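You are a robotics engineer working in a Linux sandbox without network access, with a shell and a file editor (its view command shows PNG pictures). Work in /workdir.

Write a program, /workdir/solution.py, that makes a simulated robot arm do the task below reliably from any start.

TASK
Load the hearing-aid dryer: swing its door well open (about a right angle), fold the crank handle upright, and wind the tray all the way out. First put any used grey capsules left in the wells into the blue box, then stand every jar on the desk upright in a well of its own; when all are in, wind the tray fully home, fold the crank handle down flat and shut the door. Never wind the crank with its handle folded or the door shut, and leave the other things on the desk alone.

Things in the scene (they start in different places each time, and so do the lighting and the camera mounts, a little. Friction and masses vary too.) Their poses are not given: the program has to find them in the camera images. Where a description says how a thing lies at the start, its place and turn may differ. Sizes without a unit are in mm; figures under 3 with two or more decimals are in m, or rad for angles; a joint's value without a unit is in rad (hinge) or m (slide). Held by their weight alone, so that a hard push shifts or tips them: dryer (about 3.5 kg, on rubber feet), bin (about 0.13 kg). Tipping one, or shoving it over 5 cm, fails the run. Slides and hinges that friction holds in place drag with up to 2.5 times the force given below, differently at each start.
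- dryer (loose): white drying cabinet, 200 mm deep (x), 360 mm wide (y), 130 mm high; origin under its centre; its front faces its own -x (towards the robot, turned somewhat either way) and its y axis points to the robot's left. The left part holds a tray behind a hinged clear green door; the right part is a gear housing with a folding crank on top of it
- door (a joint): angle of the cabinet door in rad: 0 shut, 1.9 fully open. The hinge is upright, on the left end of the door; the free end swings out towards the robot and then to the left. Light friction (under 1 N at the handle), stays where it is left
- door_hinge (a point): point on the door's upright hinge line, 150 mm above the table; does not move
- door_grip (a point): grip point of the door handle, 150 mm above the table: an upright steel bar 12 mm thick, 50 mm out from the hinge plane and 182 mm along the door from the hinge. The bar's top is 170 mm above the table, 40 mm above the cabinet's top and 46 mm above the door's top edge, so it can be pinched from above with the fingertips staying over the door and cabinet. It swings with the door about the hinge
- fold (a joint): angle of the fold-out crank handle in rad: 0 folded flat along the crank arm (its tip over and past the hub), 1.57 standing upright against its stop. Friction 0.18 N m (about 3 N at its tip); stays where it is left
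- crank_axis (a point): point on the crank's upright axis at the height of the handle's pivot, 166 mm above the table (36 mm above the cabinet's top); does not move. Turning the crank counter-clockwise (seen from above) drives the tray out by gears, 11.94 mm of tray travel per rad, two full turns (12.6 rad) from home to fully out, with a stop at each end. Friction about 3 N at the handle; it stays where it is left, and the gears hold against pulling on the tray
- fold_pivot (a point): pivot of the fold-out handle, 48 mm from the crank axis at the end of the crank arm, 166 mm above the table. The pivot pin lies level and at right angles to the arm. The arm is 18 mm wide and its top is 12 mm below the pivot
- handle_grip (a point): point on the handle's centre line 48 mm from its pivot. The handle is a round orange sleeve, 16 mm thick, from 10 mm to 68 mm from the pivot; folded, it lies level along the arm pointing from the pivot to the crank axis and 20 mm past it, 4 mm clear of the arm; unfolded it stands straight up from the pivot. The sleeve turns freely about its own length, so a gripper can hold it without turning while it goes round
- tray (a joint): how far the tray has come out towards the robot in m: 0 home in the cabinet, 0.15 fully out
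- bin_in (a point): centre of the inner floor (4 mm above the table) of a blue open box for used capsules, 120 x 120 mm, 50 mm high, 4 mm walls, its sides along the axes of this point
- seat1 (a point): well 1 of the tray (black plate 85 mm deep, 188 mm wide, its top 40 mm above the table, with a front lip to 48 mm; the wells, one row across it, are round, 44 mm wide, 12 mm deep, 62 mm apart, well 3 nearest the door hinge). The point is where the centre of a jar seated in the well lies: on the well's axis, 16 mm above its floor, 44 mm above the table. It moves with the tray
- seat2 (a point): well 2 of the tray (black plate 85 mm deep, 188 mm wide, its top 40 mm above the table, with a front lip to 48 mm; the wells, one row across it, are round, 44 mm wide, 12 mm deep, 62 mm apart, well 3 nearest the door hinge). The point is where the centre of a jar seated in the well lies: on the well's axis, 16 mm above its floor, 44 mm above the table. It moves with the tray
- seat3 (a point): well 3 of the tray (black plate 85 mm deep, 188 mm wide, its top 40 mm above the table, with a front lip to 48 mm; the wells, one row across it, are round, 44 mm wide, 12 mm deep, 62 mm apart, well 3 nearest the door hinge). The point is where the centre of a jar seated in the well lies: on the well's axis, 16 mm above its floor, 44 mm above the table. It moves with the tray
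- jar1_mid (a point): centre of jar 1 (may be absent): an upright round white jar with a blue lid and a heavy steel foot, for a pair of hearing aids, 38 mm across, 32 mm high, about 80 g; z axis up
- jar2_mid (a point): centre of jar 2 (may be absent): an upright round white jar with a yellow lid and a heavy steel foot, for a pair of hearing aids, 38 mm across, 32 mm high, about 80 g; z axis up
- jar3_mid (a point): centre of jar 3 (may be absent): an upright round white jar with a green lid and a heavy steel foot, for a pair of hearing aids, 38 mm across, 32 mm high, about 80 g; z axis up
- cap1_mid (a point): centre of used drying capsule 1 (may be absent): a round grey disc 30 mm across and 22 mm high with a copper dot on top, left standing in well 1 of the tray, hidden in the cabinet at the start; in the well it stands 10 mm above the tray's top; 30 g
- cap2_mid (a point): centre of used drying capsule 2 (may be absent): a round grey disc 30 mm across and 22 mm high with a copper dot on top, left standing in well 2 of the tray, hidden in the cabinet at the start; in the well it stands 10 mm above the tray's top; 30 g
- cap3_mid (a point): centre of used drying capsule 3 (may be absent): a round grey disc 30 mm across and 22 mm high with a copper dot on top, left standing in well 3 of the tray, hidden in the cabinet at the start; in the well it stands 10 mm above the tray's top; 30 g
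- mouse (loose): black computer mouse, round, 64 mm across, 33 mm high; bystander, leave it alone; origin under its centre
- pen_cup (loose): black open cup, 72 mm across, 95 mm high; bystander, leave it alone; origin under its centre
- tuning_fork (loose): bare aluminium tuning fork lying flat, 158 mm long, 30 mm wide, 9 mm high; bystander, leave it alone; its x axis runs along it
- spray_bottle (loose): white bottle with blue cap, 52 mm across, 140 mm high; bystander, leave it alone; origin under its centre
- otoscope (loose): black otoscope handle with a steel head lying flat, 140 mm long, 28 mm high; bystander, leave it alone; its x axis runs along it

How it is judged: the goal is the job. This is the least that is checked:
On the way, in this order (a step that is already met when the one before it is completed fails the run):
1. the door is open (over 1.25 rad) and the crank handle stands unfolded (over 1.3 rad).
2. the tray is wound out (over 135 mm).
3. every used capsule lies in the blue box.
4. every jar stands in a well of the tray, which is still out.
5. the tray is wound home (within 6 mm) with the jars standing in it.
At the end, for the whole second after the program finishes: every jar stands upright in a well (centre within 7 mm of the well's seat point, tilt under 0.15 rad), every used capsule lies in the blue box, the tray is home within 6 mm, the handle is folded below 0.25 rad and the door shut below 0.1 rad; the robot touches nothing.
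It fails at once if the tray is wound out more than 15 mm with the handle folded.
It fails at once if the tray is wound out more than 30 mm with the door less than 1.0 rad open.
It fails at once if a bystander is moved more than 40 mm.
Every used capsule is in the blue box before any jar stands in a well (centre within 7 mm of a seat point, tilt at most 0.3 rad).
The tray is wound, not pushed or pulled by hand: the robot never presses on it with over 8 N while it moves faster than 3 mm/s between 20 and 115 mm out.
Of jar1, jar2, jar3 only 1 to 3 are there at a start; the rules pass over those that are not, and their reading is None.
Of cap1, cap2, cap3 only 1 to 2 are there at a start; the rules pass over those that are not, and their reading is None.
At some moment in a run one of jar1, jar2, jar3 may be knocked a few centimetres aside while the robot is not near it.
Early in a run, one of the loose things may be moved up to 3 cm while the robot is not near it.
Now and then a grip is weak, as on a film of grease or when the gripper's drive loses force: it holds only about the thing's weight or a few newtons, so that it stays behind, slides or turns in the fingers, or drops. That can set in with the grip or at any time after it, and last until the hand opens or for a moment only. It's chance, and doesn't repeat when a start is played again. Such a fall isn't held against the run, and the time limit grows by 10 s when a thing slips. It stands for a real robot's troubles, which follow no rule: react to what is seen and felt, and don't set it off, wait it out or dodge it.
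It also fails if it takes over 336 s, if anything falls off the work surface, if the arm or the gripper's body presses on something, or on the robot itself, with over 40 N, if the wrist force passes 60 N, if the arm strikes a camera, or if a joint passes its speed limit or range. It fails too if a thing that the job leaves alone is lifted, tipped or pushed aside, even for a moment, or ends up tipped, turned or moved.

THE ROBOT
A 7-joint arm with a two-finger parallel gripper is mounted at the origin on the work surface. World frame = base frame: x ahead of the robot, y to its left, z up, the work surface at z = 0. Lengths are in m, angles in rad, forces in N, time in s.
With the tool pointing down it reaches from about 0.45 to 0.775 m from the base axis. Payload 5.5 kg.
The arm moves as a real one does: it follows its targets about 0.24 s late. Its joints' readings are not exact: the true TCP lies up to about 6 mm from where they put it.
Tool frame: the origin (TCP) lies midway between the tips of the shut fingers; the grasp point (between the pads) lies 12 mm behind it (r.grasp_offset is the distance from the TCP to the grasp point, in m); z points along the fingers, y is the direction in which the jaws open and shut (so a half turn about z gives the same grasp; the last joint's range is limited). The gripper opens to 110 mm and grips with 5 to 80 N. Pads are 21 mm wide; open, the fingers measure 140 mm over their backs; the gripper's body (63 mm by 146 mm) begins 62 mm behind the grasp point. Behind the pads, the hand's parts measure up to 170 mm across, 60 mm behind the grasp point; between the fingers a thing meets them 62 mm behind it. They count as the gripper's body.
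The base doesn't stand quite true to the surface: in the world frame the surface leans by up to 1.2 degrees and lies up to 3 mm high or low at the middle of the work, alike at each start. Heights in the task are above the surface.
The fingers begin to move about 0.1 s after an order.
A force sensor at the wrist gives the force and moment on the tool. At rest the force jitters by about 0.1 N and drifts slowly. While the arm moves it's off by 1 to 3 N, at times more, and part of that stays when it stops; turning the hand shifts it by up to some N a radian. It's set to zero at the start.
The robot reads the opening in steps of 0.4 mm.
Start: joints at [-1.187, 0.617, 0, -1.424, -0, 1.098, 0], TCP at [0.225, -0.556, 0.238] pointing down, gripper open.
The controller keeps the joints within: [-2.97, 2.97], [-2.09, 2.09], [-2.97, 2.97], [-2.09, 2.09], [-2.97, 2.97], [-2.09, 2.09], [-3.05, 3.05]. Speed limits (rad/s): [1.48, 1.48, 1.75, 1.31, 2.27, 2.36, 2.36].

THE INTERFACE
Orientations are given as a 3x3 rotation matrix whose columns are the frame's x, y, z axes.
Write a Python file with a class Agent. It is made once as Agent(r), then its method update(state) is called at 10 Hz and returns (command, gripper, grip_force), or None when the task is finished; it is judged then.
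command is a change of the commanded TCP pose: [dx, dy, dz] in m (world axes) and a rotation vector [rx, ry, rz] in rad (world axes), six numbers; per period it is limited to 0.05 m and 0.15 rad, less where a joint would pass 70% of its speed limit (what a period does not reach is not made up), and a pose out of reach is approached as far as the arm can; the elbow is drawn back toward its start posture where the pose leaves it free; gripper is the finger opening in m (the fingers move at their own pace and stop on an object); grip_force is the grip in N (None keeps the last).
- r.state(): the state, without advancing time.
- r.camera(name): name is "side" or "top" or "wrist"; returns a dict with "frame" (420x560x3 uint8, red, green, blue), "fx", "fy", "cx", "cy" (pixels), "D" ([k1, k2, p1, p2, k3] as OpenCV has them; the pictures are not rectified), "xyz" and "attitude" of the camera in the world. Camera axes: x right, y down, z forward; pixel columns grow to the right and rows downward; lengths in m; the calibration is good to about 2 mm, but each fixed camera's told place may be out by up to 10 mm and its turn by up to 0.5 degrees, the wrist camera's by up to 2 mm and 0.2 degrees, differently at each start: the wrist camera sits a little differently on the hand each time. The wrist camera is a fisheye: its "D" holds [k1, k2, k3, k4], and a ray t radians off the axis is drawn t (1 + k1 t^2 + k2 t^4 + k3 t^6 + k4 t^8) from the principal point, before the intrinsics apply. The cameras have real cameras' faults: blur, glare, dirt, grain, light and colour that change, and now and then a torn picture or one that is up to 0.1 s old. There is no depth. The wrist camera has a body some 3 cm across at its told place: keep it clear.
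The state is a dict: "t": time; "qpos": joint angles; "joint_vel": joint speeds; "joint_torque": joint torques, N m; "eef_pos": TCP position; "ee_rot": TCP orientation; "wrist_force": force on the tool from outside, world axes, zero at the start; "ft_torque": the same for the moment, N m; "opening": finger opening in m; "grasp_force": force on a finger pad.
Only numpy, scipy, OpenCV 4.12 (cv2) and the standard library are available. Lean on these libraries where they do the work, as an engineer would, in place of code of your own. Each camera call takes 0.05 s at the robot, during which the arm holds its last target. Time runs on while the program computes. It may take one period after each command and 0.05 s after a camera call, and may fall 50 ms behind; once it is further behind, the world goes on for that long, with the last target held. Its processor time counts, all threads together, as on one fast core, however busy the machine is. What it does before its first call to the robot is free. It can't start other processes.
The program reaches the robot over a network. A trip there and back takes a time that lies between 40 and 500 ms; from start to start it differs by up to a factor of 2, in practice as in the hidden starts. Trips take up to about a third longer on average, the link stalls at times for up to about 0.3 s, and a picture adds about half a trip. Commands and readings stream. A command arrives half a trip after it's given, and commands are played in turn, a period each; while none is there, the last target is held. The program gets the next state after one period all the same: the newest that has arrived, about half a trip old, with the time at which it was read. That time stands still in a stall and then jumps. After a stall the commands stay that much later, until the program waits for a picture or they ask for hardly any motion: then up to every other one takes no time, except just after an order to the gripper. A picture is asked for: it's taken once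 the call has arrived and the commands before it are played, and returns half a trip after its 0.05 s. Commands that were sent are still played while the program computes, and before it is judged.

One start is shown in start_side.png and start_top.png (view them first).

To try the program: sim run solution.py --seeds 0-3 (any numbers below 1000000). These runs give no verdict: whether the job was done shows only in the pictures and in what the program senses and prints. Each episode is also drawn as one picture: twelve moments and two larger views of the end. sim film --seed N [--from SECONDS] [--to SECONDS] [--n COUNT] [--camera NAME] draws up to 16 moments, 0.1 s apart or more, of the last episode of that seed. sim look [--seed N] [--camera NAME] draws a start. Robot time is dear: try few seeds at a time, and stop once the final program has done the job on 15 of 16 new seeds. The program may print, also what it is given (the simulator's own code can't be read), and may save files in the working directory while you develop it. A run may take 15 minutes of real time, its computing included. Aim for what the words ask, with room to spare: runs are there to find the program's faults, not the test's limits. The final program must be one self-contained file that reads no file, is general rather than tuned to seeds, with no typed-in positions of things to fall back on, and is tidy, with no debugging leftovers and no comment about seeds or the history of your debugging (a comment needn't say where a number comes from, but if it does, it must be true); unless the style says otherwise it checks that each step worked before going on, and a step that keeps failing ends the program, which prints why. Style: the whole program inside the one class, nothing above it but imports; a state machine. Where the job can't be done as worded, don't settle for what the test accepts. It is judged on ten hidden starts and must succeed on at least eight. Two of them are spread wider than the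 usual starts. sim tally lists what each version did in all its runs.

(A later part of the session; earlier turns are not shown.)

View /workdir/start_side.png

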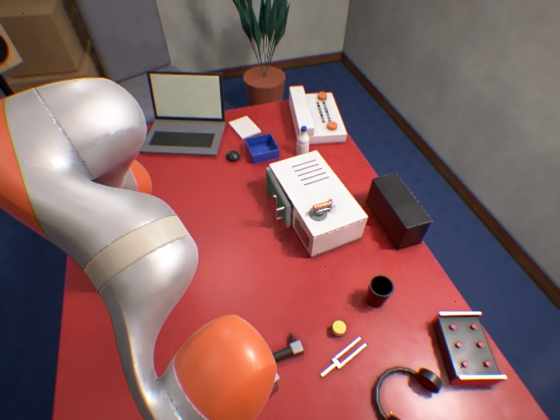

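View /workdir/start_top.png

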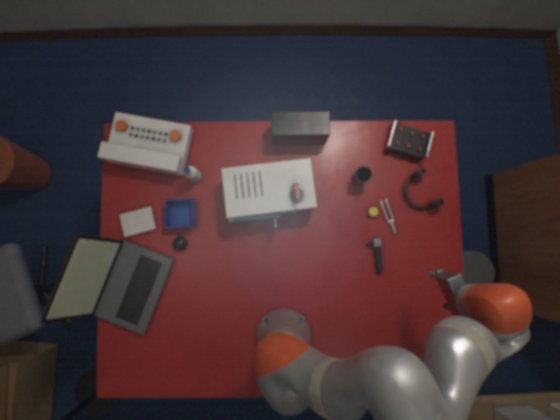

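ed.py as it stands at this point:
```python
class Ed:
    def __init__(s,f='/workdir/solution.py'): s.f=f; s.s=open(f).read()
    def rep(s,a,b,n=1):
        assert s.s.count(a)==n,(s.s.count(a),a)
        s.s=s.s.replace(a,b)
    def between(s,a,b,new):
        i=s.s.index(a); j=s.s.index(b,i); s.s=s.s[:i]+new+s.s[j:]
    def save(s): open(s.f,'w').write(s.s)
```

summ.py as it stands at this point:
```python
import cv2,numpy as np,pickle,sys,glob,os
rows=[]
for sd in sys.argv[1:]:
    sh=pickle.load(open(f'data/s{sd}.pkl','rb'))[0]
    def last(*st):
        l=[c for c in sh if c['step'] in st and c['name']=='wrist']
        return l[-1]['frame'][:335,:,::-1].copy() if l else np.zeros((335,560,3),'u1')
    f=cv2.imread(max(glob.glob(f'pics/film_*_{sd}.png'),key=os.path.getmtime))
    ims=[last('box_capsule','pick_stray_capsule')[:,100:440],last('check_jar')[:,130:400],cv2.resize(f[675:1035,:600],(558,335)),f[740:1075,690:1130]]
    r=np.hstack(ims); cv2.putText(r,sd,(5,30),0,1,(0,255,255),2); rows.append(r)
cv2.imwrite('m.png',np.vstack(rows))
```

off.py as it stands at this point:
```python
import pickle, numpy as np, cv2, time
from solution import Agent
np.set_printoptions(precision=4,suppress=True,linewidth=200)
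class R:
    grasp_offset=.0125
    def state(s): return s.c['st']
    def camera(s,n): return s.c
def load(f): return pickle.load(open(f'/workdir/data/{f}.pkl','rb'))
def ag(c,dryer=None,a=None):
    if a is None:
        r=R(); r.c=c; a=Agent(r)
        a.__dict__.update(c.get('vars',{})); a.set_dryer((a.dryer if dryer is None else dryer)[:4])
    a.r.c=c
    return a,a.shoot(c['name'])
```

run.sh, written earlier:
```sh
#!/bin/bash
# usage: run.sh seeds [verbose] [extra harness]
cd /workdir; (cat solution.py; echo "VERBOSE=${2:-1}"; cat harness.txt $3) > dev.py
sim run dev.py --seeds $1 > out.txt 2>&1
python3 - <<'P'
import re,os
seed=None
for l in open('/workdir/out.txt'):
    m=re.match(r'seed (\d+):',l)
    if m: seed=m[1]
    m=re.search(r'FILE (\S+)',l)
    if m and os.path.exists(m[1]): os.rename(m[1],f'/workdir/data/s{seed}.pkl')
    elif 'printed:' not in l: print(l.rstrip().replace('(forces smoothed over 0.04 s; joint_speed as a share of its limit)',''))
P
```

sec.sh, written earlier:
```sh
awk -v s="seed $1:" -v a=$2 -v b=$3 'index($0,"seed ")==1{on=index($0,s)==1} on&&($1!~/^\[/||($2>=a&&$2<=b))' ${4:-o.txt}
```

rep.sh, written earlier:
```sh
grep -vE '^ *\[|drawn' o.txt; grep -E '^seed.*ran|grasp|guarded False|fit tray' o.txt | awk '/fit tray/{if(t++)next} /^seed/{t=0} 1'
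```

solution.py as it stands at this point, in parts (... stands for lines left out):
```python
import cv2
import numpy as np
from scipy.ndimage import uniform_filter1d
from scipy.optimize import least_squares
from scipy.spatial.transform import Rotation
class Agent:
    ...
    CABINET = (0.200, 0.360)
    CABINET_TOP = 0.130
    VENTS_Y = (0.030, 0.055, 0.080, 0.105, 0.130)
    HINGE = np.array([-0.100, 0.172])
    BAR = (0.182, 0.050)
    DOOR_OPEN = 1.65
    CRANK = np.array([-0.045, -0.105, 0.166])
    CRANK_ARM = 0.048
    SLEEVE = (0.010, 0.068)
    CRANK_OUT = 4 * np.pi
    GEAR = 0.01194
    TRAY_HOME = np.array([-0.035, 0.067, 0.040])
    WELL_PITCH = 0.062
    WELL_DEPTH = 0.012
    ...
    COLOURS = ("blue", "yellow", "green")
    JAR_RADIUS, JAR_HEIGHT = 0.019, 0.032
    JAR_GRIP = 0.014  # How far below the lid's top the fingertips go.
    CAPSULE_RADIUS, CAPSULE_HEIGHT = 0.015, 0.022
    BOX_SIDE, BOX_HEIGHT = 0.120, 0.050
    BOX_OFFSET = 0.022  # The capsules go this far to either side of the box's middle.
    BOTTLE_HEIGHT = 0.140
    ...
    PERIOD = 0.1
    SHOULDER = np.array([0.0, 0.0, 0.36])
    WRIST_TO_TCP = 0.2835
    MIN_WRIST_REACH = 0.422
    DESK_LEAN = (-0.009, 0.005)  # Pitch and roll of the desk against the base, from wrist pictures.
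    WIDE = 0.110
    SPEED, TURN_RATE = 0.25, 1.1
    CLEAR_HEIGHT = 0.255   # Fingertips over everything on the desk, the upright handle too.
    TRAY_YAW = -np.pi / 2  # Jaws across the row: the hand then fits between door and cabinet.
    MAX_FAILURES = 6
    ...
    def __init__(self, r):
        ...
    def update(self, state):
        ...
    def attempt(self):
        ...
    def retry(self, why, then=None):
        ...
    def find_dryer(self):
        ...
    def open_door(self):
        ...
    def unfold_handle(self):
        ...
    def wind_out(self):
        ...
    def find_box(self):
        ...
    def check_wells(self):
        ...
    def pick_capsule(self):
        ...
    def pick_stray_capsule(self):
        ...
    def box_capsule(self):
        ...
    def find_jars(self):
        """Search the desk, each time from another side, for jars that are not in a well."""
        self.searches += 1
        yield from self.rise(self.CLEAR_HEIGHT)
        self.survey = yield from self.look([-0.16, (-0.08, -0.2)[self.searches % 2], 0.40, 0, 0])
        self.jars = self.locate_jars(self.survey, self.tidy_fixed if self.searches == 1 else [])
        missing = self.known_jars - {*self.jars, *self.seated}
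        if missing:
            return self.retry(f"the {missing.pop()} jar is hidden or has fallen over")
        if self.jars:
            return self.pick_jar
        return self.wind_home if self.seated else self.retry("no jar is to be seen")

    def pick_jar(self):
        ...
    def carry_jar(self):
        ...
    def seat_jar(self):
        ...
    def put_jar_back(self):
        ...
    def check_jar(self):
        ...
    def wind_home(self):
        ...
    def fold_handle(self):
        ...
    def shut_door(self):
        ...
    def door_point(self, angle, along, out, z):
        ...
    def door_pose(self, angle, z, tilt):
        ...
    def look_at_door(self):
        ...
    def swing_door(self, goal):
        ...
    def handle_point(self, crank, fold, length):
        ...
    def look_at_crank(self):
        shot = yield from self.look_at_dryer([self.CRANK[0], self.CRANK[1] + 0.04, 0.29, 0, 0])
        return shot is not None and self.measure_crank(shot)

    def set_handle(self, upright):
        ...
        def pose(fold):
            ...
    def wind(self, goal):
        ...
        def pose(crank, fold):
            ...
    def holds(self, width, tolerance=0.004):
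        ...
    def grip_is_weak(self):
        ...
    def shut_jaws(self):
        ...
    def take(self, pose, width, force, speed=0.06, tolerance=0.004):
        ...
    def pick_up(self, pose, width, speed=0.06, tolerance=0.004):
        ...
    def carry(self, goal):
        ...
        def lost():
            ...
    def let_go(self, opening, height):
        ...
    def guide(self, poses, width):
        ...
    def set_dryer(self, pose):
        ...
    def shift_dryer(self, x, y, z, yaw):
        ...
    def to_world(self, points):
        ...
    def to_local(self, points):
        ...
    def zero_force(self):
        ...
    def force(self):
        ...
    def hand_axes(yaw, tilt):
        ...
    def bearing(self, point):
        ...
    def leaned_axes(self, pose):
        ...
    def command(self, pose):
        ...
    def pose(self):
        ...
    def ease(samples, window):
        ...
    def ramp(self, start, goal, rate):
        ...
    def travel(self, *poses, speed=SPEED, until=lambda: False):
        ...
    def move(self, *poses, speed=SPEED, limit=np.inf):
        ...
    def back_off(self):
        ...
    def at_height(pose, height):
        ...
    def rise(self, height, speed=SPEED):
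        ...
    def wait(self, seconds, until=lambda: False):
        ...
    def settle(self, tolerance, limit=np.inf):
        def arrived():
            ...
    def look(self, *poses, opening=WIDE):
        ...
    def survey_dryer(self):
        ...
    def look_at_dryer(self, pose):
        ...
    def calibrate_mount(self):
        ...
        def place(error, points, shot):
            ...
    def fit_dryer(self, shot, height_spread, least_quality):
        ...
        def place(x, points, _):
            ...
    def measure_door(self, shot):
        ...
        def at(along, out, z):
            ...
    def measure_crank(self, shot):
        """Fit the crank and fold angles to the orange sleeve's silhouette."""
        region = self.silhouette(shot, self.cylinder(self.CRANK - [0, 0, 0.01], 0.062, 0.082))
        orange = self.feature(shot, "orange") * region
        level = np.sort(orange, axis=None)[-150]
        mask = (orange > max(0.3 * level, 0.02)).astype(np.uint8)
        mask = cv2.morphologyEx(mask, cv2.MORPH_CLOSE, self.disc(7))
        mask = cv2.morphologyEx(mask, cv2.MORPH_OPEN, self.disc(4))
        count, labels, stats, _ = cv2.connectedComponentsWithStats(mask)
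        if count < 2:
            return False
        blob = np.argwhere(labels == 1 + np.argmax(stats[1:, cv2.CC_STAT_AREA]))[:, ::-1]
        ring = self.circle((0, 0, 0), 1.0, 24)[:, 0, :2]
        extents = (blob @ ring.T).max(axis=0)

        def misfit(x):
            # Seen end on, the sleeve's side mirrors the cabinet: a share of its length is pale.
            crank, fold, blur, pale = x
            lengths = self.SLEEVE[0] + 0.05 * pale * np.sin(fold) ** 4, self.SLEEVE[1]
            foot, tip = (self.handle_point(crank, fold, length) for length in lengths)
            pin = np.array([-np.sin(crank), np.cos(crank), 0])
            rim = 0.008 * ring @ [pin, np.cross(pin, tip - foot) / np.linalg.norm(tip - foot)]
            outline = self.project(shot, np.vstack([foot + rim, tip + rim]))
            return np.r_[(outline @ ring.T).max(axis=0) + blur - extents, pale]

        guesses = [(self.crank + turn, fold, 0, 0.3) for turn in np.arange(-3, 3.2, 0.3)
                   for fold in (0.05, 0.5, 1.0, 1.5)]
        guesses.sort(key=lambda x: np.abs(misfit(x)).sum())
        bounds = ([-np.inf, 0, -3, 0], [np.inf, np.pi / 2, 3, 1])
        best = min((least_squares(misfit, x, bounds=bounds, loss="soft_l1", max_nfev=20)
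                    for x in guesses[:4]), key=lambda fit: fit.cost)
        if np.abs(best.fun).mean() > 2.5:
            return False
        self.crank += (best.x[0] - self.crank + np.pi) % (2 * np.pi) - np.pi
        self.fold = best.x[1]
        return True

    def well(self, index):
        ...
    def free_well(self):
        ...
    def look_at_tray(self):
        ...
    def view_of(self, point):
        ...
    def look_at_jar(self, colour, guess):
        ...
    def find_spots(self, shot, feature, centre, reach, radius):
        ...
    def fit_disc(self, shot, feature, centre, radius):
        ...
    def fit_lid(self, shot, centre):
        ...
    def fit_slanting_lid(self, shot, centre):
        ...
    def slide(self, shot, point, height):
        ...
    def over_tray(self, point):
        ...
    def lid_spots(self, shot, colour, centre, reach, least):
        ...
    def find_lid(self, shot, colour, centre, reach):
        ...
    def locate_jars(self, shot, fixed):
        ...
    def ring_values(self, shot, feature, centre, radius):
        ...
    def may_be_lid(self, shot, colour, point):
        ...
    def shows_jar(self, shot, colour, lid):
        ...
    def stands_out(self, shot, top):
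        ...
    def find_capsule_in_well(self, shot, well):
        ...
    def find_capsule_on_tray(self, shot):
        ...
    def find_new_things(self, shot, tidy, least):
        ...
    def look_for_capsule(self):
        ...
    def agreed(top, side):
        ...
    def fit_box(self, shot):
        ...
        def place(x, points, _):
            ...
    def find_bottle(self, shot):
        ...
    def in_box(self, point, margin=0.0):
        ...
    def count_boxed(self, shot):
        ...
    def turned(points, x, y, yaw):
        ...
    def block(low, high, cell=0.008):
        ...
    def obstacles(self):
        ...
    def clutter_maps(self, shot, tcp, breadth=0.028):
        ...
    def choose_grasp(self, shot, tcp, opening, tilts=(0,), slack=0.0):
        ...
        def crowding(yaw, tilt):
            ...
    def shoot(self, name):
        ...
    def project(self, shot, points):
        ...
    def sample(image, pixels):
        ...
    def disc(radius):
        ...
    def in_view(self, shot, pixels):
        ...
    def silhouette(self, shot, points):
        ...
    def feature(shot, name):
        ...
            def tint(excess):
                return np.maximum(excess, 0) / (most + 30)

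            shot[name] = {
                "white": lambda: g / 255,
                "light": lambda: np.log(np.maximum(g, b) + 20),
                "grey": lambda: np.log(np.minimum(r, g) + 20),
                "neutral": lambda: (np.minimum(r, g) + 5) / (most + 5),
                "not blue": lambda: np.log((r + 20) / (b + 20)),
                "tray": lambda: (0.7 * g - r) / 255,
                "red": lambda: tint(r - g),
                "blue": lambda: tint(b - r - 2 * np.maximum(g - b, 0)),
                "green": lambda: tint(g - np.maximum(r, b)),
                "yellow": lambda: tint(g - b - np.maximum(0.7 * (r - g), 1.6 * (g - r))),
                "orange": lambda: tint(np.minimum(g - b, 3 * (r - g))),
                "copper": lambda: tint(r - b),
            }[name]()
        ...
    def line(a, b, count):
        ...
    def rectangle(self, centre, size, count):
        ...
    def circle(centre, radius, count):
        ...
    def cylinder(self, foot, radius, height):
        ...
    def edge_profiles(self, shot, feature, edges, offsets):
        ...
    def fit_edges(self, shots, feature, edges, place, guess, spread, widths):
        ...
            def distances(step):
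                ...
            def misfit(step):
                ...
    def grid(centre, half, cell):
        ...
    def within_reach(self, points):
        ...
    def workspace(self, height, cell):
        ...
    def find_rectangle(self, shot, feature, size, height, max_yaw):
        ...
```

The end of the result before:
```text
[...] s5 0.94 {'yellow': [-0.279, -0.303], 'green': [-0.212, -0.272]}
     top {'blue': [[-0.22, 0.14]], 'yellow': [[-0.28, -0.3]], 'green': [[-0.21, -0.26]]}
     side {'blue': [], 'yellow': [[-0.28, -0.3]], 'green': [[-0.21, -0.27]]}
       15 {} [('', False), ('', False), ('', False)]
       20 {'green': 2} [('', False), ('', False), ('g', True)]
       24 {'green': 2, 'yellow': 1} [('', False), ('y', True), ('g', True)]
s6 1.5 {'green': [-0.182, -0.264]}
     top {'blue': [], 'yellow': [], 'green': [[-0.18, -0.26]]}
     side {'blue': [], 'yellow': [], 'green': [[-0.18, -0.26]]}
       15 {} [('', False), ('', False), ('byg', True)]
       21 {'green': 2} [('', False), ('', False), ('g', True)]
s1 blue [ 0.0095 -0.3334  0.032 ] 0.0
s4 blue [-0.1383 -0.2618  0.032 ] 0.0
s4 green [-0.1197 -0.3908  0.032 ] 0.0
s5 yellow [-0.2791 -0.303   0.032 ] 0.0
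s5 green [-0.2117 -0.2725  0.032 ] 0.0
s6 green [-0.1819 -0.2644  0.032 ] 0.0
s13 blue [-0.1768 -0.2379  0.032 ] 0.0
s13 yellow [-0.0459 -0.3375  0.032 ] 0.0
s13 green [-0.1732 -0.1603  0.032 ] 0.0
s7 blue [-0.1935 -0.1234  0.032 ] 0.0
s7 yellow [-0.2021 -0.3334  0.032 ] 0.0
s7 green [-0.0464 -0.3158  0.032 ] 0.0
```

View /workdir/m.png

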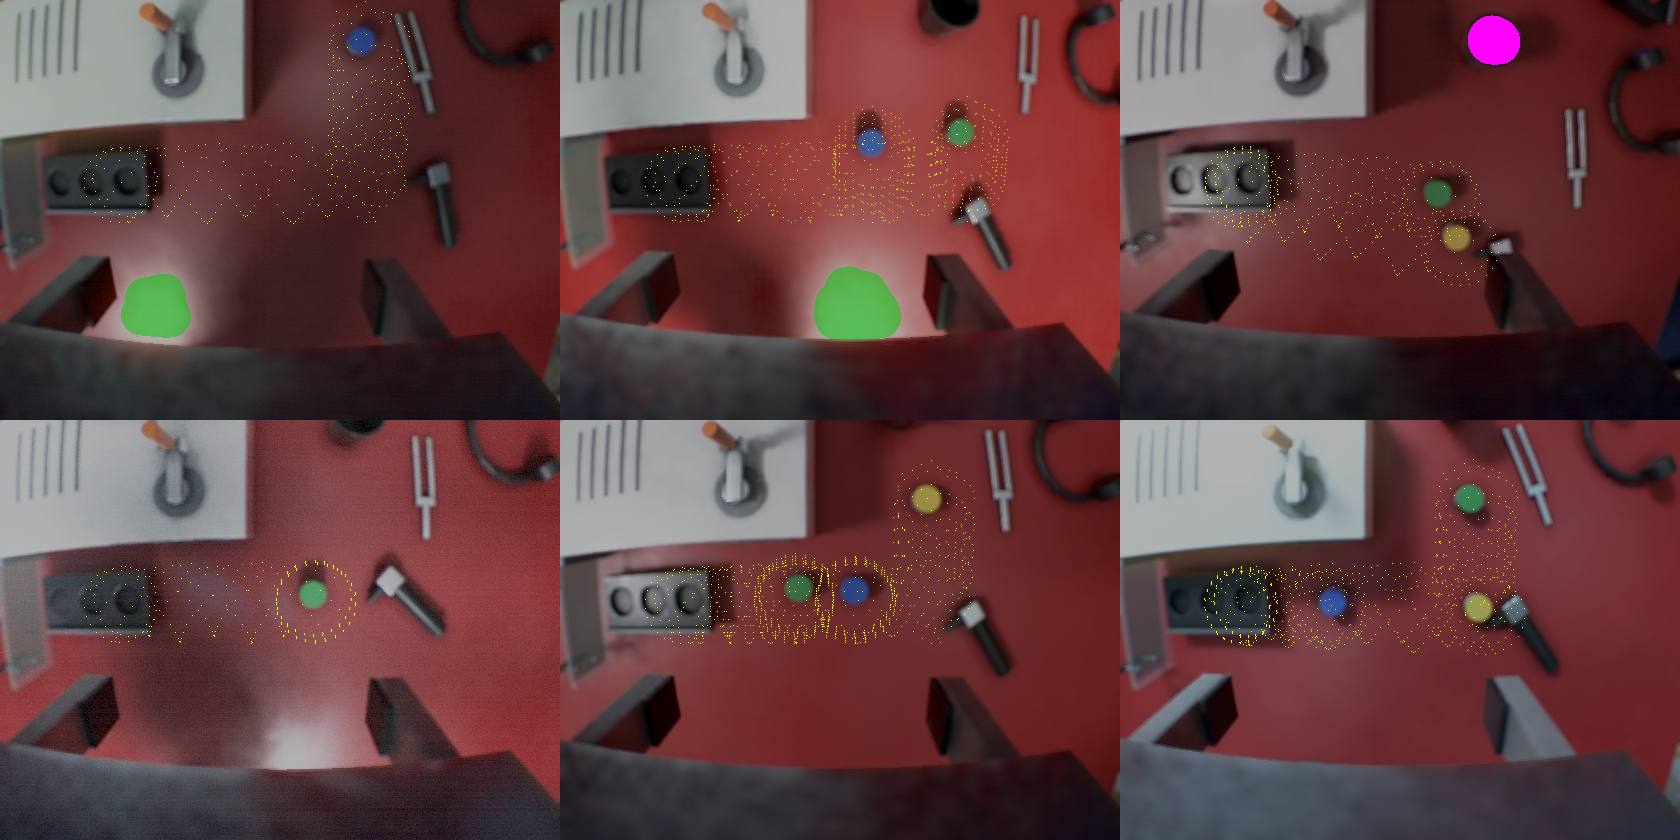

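```bash
cd /workdir && python3 - <<'E'
from ed import Ed
e=Ed()
e.rep('''        self.searches += 1
        yield from self.rise(self.CLEAR_HEIGHT)
        self.survey = yield from self.look([-0.16, (-0.08, -0.2)[self.searches % 2], 0.40, 0, 0])
''','''        x, y = ((-0.16, -0.20), (-0.11, -0.08), (-0.19, -0.03))[self.searches % 3]
        self.searches += 1
        yield from self.rise(self.CLEAR_HEIGHT)
        self.survey = yield from self.look([x, y, 0.40, 0, 0])
''')
e.save()
E
./run.sh 10,12,15,16 1 > o.txt; bash rep.sh; python3 summ.py 10 12 15 16; python3 - <<'E'
from off import *
import glob
for f in sorted(glob.glob('data/s*.pkl')): print(f,load(f[5:-4])[0][-1]['vars']['dryer'])
E
```

View /workdir/m.png

```text
seed 10: ran (90.81 s, 0.76 s of it while the program computed)
  peaks : {'wrist_N': 13.69, 'joint_speed': 0.48}
    60 s, wind_out: the crank stays at 15.12 rad; trying again.
    66 s, wind_out: the jaws shut to 0 mm; trying again.
    72 s, wind_out: the jaws shut to 0 mm; trying again.
    77 s, wind_out: the jaws shut to 0 mm; trying again.
    83 s, wind_out: the jaws shut to 0 mm; trying again.
    Giving up, wind_out keeps failing: the jaws shut to 0 mm.
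seed 12: ran (174.59 s, 2.33 s of it while the program computed)
  peaks : {'wrist_N': 13.9, 'joint_speed': 0.61}
    Done: 1 capsule(s) in the box, 1 jar(s) in the shut dryer.
seed 15: ran (68.04 s, 1.05 s of it while the program computed)
  peaks : {'wrist_N': 14.57, 'joint_speed': 0.43}
    35 s, unfold_handle: the jaws shut to 0 mm; trying again.
    41 s, unfold_handle: the jaws shut to 0 mm; trying again.
    48 s, unfold_handle: the jaws shut to 0 mm; trying again.
    54 s, unfold_handle: the jaws shut to 0 mm; trying again.
    60 s, unfold_handle: the jaws shut to 0 mm; trying again.
    Giving up, unfold_handle keeps failing: the jaws shut to 0 mm.
seed 16: ran (218.61 s, 1.82 s of it while the program computed)
  peaks : {'wrist_N': 18.29, 'joint_speed': 0.54}
    Done: 2 capsule(s) in the box, 3 jar(s) in the shut dryer.
4 run
seed 10: ran (90.81 s, 0.76 s of it while the program computed)
seed 12: ran (174.59 s, 2.33 s of it while the program computed)
       [12] 67.3 grasp (array([-0.1341,  0.3235,  0.028 , -1.7017,  0.    ]), np.float32(0.0))
       [13] 70.2 fit tray [-0.1863  0.0679  0.038 ] 1.0
       [17] 96.5 grasp (array([-0.1576, -0.3003,  0.018 , -1.5708,  0.    ]), np.float32(0.0))
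seed 15: ran (68.04 s, 1.05 s of it while the program computed)
seed 16: ran (218.61 s, 1.82 s of it while the program computed)
       [12] 66.3 grasp (array([-0.1881,  0.3623,  0.028 , -1.5708,  0.    ]), np.float32(0.0))
       [13] 69.0 fit tray [-0.1862  0.068   0.0394] 1.0
       [18] 106.3 grasp (array([-0.2041, -0.2474,  0.018 , -1.8326,  0.    ]), np.float32(0.005887681))
       [22] 125.4 grasp (array([-0.2153, -0.3156,  0.018 , -1.0472,  0.    ]), np.float32(0.013586956))
       [26] 145.3 grasp (array([-0.155 , -0.3544,  0.018 , -1.5708,  0.    ]), np.float32(0.0))
       [28] 158.6 guarded False [-0.1863  0.0058  0.05  ] [-0.1 -0.4 -0.1] peak 12.1
data/s0.pkl [0.6475 0.0211 0.0035 0.0651]
data/s1.pkl [ 0.6258 -0.0419  0.0025 -0.1721]
data/s10.pkl [ 0.634  -0.0319  0.0027  0.1578]
data/s11.pkl [ 0.6416  0.0136  0.0035 -0.0507 -0.0055 -0.0024]
data/s12.pkl [ 0.6819  0.0245  0.0053 -0.0539]
data/s13.pkl [ 0.6626 -0.0242  0.0023 -0.1787]
data/s14.pkl [ 0.6944 -0.0076  0.0033 -0.0156]
data/s15.pkl [0.687  0.0132 0.0035 0.0333]
data/s16.pkl [ 0.6824  0.0106  0.0037 -0.1135]
data/s3.pkl [ 0.6549 -0.008   0.0024 -0.0477 -0.0016  0.0065]
data/s4.pkl [ 0.6243  0.0496  0.0041 -0.0589]
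data/s5.pkl [0.6572 0.0081 0.004  0.0168]
data/s6.pkl [ 0.6537 -0.0288  0.0031 -0.2216]
data/s7.pkl [ 0.6141 -0.0344  0.0021 -0.1567 -0.002   0.0046]
data/s8.pkl [0.644  0.0919 0.0042 0.1546]
data/s9.pkl [ 0.6548 -0.0015  0.0029  0.0131]
```

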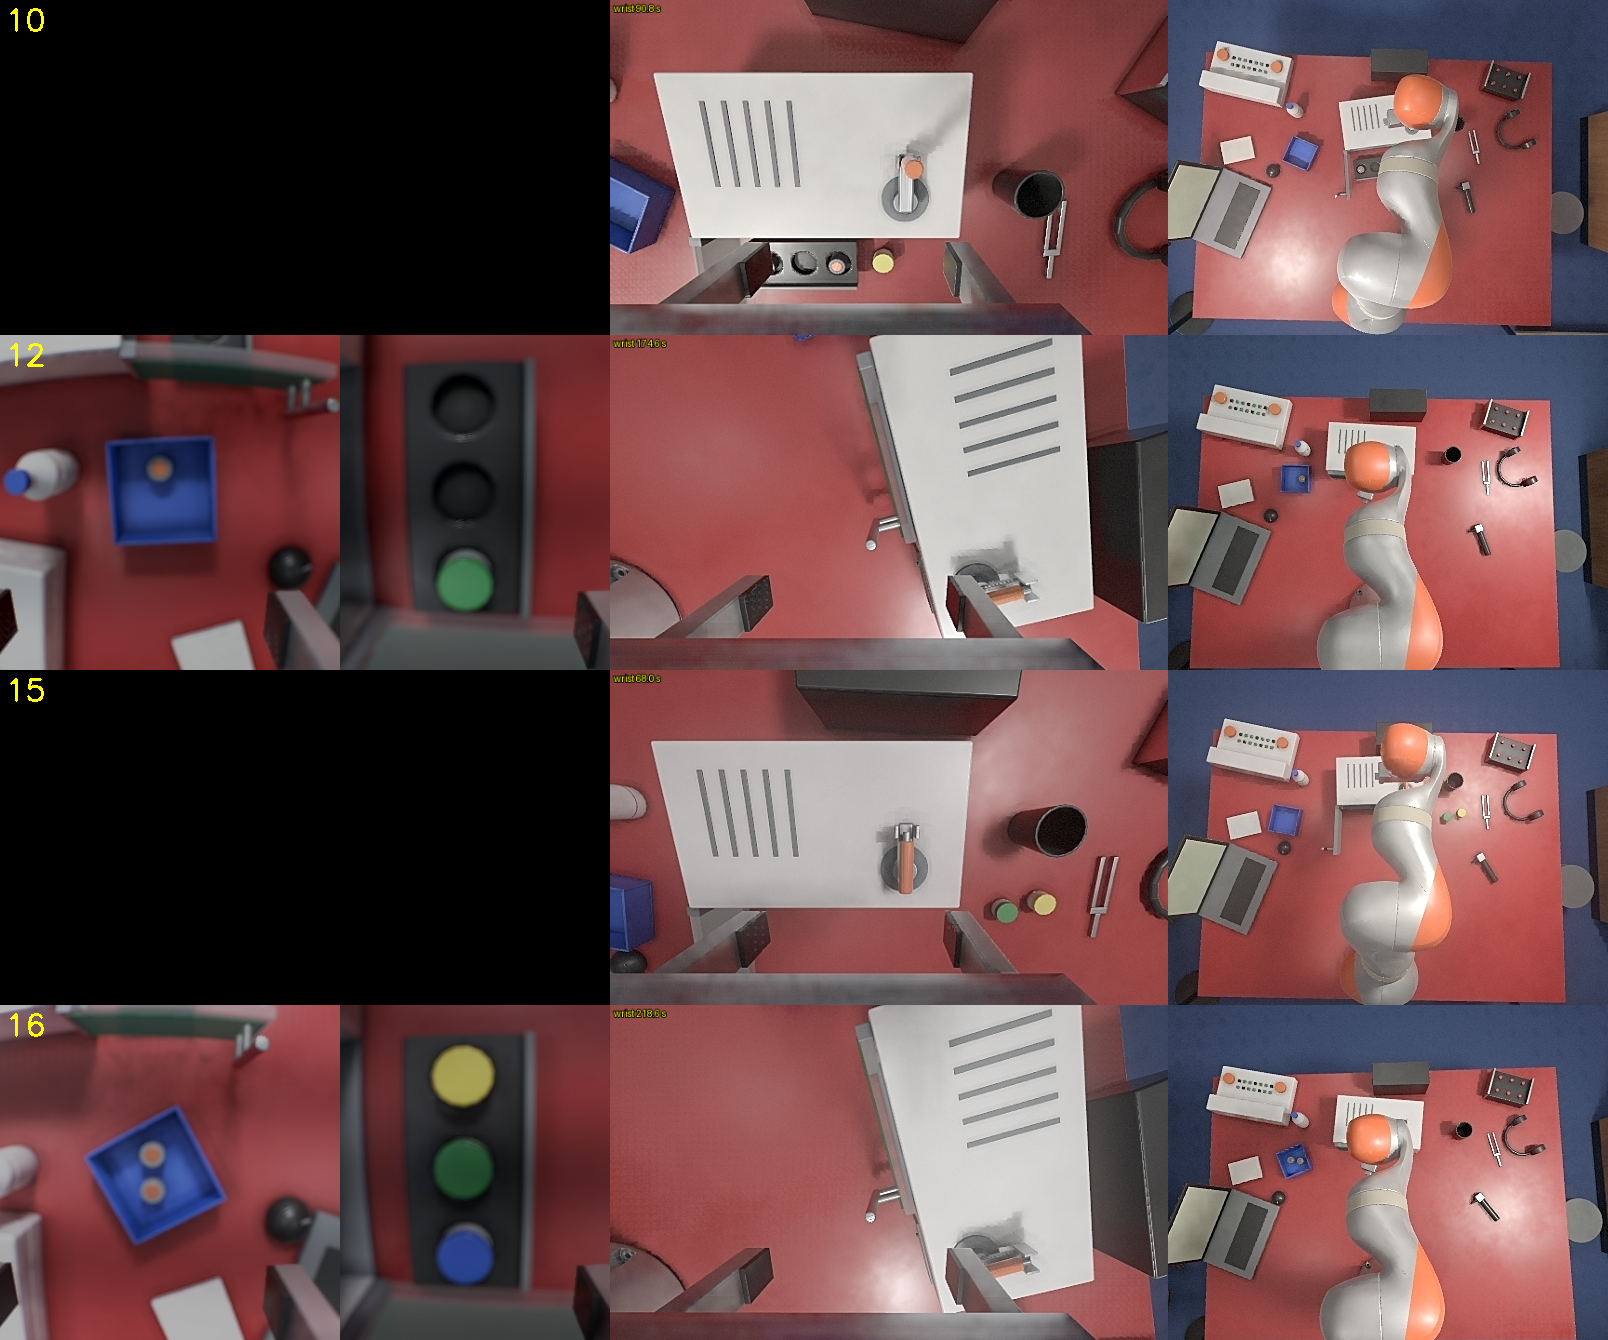

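```bash
cd /workdir && cat > t26.py <<'E'
from off import *
ims=[]
for sd,i in (('s10',5),('s10',6),('s10',7),('s10',8),('s15',5),('s15',6)):
    c=load(sd)[0][i]; a,shot=ag(c)
    region = a.silhouette(shot, a.cylinder(a.CRANK - [0, 0, 0.01], 0.062, 0.082))
    top=a.silhouette(shot,a.block((-.1,-.18,.13),(.1,.18,.13),.02))
    o=a.feature(shot,'orange')
    im=c['frame'][:,:,::-1].copy(); 
    for m,col in((region,(0,255,0)),(top,(255,0,0))):
        cv2.drawContours(im,cv2.findContours(m.astype('u1'),0,1)[0],-1,col)
    print(a.measure_crank(shot),a.crank,a.fold)
    ims.append(np.vstack([im[30:340,200:470],cv2.cvtColor((o*900).clip(0,255).astype('u1'),8)[30:340,200:470]]))
cv2.imwrite('m.png',np.hstack(ims))
E
python3 t26.py; bash sec.sh 16 145 162
```

View /workdir/m.png

```text
True 0.019652614814864577 2.5551273568885e-34
False -0.02067932548064011 0.004534593666702061
True 15.11496169274569 1.5212626092379242
True 12.561074477407836 1.5707963267948963
False 0.0 0.0
True 0.04778408366155196 0.9351755513377658
seed 16: ran (218.61 s, 1.82 s of it while the program computed)
  peaks : {'wrist_N': 18.29, 'joint_speed': 0.54}
       [26] 145.3 spots yellow [(0.15, [-0.156, -0.353, 0.032])]
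       [26] 145.3 fit None [-0.155  -0.3544  0.0201] 1.0
       [26] 145.3 grasp (array([-0.155 , -0.3544,  0.018 , -1.5708,  0.    ]), np.float32(0.0))
       [27] 147.4 fit None [-0.1541 -0.3542  0.034   0.0195] 1.0
       [27] 149.5 take None 0.0372 20.0 [-0.5  0.4  2.5]
       [27] 150.8 -> carry_jar
       [28] 154.8 fit None [-0.1867  0.006   0.0955  0.0183] 1.0
       [28] 154.8 -> seat_jar
       [28] 158.6 guarded False [-0.1863  0.0058  0.05  ] [-0.1 -0.4 -0.1] peak 12.1
       [28] 159.6 -> check_jar
       [29] 161.6 fit tray [-0.1862  0.0679  0.0387] 0.99
       [29] 161.6 fit None [-0.1867  0.1293  0.0195] 0.9
       [29] 161.6 fit None [-0.1868  0.0675  0.0192] 0.92
       [29] 161.6 fit None [-0.1872  0.0061  0.0195] 1.0
       [29] 161.6 -> wind_home
    Done: 2 capsule(s) in the box, 3 jar(s) in the shut dryer.
```

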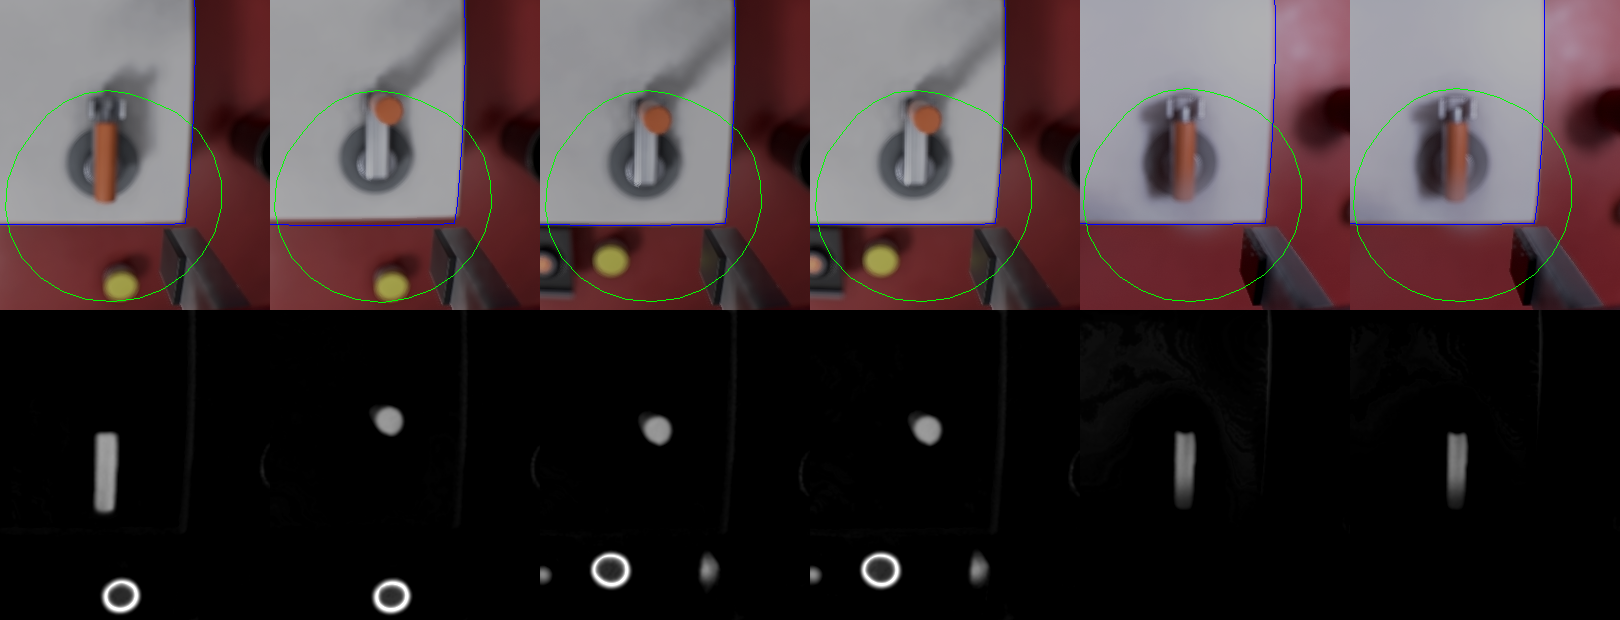

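```bash
cd /workdir && bash sec.sh 10 20 60; cp solution.py old.py; python3 - <<'E'
from ed import Ed
e=Ed()
e.rep('''        shot = yield from self.look_at_dryer([self.CRANK[0], self.CRANK[1] + 0.04, 0.29, 0, 0])
''','''        """Measure the crank from where its handle shows against the cabinet's top."""
        x, y, _ = self.CRANK + 1.7 * (self.handle_point(self.crank, 0, 0) - self.handle_point(0, 0, 0))
        aside = (0.04, -0.02)[self.attempt() % 2]  # Another view gets round dirt on the lens.
        shot = yield from self.look_at_dryer([x, y + aside, 0.29, 0, 0])
''')
e.rep('''        orange = self.feature(shot, "orange") * region
''','''        corner = np.r_[np.divide(self.CABINET, 2) - 0.005, self.CABINET_TOP]
        region &= self.silhouette(shot, self.block(corner * [-1, -1, 1], corner, 0.02)) & shot["clear"]
        orange = self.feature(shot, "orange") * region
''')
e.rep('''                "orange": lambda: tint(np.minimum(g - b, 3 * (r - g))),
                "copper": lambda: tint(r - b),
''','''                "orange": lambda: tint(r - b),
''')
e.s=e.s.replace('"copper"','"orange"')
e.rep("max(0.3 * level, 0.02)","max(0.35 * level, 0.05)")
e.save()
E
cat > t27.py <<'E'
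from off import *
import glob,old
ims=[]
for f in sorted(glob.glob('data/s*.pkl')):
    sd=f[5:-4]; o=[]
    for i,c in enumerate(load(sd)[0]):
        if c['name']!='wrist' or c['step'] not in('unfold_handle','wind_out','wind_home','fold_handle'): continue
        a,shot=ag(c); a.fit_dryer(shot,.001,.7); k=a.crank,a.fold
        ok=a.measure_crank(shot); w=lambda x:(x+np.pi)%(2*np.pi)-np.pi
        r='%s%.2f/%.2f'%('' if ok else 'FAIL',w(a.crank),a.fold)
        im=(a.feature(shot,'orange')*400).clip(0,255).astype('u1')[110:250,270:350]; ims.append(im)
        del shot['orange']; old.Agent.feature(shot,'orange'); ok=old.Agent.measure_crank(a,shot)
        o.append(r+' (%.2f/%.2f)'%(w(a.crank),a.fold))
    print(sd,' | '.join(o))
while len(ims)%20: ims.append(ims[0]*0)
cv2.imwrite('m.png',np.vstack([np.hstack(ims[i:i+20]) for i in range(0,len(ims),20)]))
E
python3 t27.py
```

View /workdir/m.png

```text
seed 10: ran (90.81 s, 0.76 s of it while the program computed)
  peaks : {'wrist_N': 13.69, 'joint_speed': 0.48}
       [3] 21.0 guide (None, 42) min [-6.8 -4.  -3.9] max [1.2 0.4 6.7] end [-0.8 -1.  -3.8] open 0.0119 0.0119
       [4] 23.9 door 1.65 -> 1.642
       [4] 23.9 -> unfold_handle
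       [5] 28.6 fit white [ 0.0008  0.0017  0.0013  0.0026 -0.0003] 0.93
       [5] 28.6 crank True -0.021 0.005 0
       [5] 32.2 take None 0.0154 12.0 [-0.3 -0.7  0.3]
       [5] 36.4 guide (None, 38) min [-12.2  -0.8  -7.5] max [4.4 2.2 0.3] end [-12.2  -0.5  -4.3] open 0.0154 0.0154
       [6] 38.7 fit white [ 0.0041 -0.0008  0.0004  0.0109 -0.0004] 0.93
       [6] 38.7 crank True -0.008 1.571 0
       [6] 38.7 -> wind_out
       [6] 42.3 take None 0.0154 25.0 [-0.3  2.2  1.4]
       [6] 57.3 guide (None, 146) min [-4.9 -4.7 -2.3] max [4.  5.  2.5] end [ 2.4 -2.1  0.6] open 0.0154 0.0154
       [7] 59.8 fit white [ 0.     -0.     -0.     -0.0003 -0.0004] 0.93
       [7] 59.8 crank True 15.115 1.522 0
    60 s, wind_out: the crank stays at 15.12 rad; trying again.
    66 s, wind_out: the jaws shut to 0 mm; trying again.
    72 s, wind_out: the jaws shut to 0 mm; trying again.
    77 s, wind_out: the jaws shut to 0 mm; trying again.
    83 s, wind_out: the jaws shut to 0 mm; trying again.
    Giving up, wind_out keeps failing: the jaws shut to 0 mm.
s0 -0.03/0.74 (-0.05/0.00) | -0.03/1.57 (-0.02/1.57) | -0.03/1.57 (-0.03/1.57) | -0.03/1.57 (-0.03/1.57) | -0.02/1.57 (-0.02/1.57) | -0.03/1.57 (-0.02/1.57) | -0.04/0.73 (-0.05/0.00)
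s1 -0.01/0.01 (-0.01/0.02) | 0.01/0.79 (0.01/0.79) | 0.01/0.79 (0.01/0.79) | 0.01/1.53 (0.01/1.54) | -0.09/1.57 (-0.09/1.57) | 0.01/1.57 (0.01/1.57) | 0.01/1.57 (0.01/1.57) | 0.01/1.56 (0.01/1.56) | 0.01/1.57 (0.01/1.57) | 0.01/0.92 (0.01/0.93) | 0.01/0.91 (0.01/0.93) | -0.01/0.00 (-0.02/0.00)
s10 -0.02/0.00 (-0.02/0.00) | -0.01/1.57 (-0.01/1.57) | -0.01/1.57 (2.55/1.52) | -0.01/1.57 (2.55/1.52) | -0.01/1.57 (2.55/1.52) | -0.01/1.57 (2.55/1.52) | -0.00/1.57 (2.54/1.53) | -0.01/1.57 (2.55/1.52)
s11 0.02/0.00 (0.01/0.00) | 0.02/1.52 (0.02/1.52) | 0.01/1.56 (0.00/1.56) | 0.04/1.57 (0.04/1.57) | 0.04/1.57 (0.04/1.57) | 0.03/0.01 (0.03/0.03)
s12 0.01/0.06 (0.00/0.05) | 0.01/1.57 (0.01/1.57) | 0.01/1.57 (0.01/1.57) | 0.01/1.57 (0.01/1.57) | 0.02/1.57 (0.02/1.57) | 0.02/1.57 (0.02/1.57) | 0.00/0.00 (0.01/0.00)
s13 -0.02/0.02 (-0.02/0.03) | 0.02/1.57 (0.02/1.57) | 0.01/1.57 (0.02/1.57)
s14 -0.01/0.02 (-0.02/0.06) | 0.01/1.52 (0.01/1.52) | 0.01/1.57 (0.01/1.57)
s15 0.02/0.00 (0.06/0.91) | -0.01/0.00 (0.05/0.93) | 0.01/0.00 (0.06/0.93) | 0.01/0.00 (0.06/0.94) | -0.00/0.00 (0.06/0.95) | -0.01/0.00 (0.07/0.94) | 0.02/0.00 (0.07/1.02) | -0.00/0.00 (0.06/0.94) | -0.00/0.00 (0.06/0.93) | -0.01/0.00 (0.06/0.94) | -0.00/0.00 (0.06/0.95) | -0.00/0.00 (0.06/0.94)
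s16 0.01/0.05 (-0.00/0.06) | 0.01/1.57 (0.01/1.57) | 0.01/1.57 (0.01/1.57) | 0.01/1.57 (0.01/1.57) | 0.02/1.57 (0.01/1.57) | 0.02/1.57 (0.02/1.57) | 0.00/0.01 (-0.00/0.03)
s3 -0.01/0.00 (-0.01/0.00) | 0.01/1.51 (0.01/1.51) | -0.00/1.56 (-0.01/1.56) | -0.00/1.56 (-0.00/1.56) | 0.00/1.56 (-0.00/1.56) | 0.00/1.57 (-0.00/1.56) | -0.01/0.04 (-0.01/0.05)
s4 0.00/0.00 (-0.01/0.00) | 0.01/1.57 (0.01/1.57) | 0.01/1.57 (0.01/1.57)
s5 -0.03/0.00 (-0.02/0.00) | 0.01/1.57 (0.01/1.57) | -0.00/1.57 (0.00/1.57) | -0.00/1.57 (0.00/1.57) | 0.01/1.57 (0.01/1.57) | 0.01/1.57 (0.01/1.57) | -0.02/0.00 (-0.01/0.00)
s6 -0.02/0.00 (-0.02/0.01) | 0.00/1.57 (0.00/1.57) | 0.00/1.57 (0.00/1.57) | 0.00/1.57 (-0.00/1.57) | 0.00/1.57 (0.01/1.57) | 0.01/1.57 (0.01/1.57) | -0.01/0.00 (-0.01/0.00)
s7 -0.01/0.02 (-0.01/0.00) | 0.00/1.57 (0.00/1.57) | 0.00/1.57 (0.00/1.57) | 0.00/1.57 (0.00/1.57) | 0.00/1.57 (0.00/1.57) | 0.00/1.57 (0.00/1.57) | -0.02/0.01 (-0.02/0.01)
s8 -0.00/0.00 (-0.00/0.00) | 0.01/1.57 (0.01/1.57) | 0.01/1.57 (0.01/1.57) | 0.01/1.57 (0.01/1.57) | 0.01/1.57 (0.01/1.57) | 0.01/1.57 (0.01/1.57) | 0.01/0.00 (0.02/0.00)
s9 -0.02/0.02 (-0.02/0.02) | 0.01/1.57 (0.01/1.57) | 0.00/1.57 (0.01/1.57) | -0.00/1.57 (0.00/1.57) | 0.01/1.57 (0.01/1.57) | 0.01/1.57 (0.01/1.57) | -0.01/0.00 (-0.02/0.00)
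```

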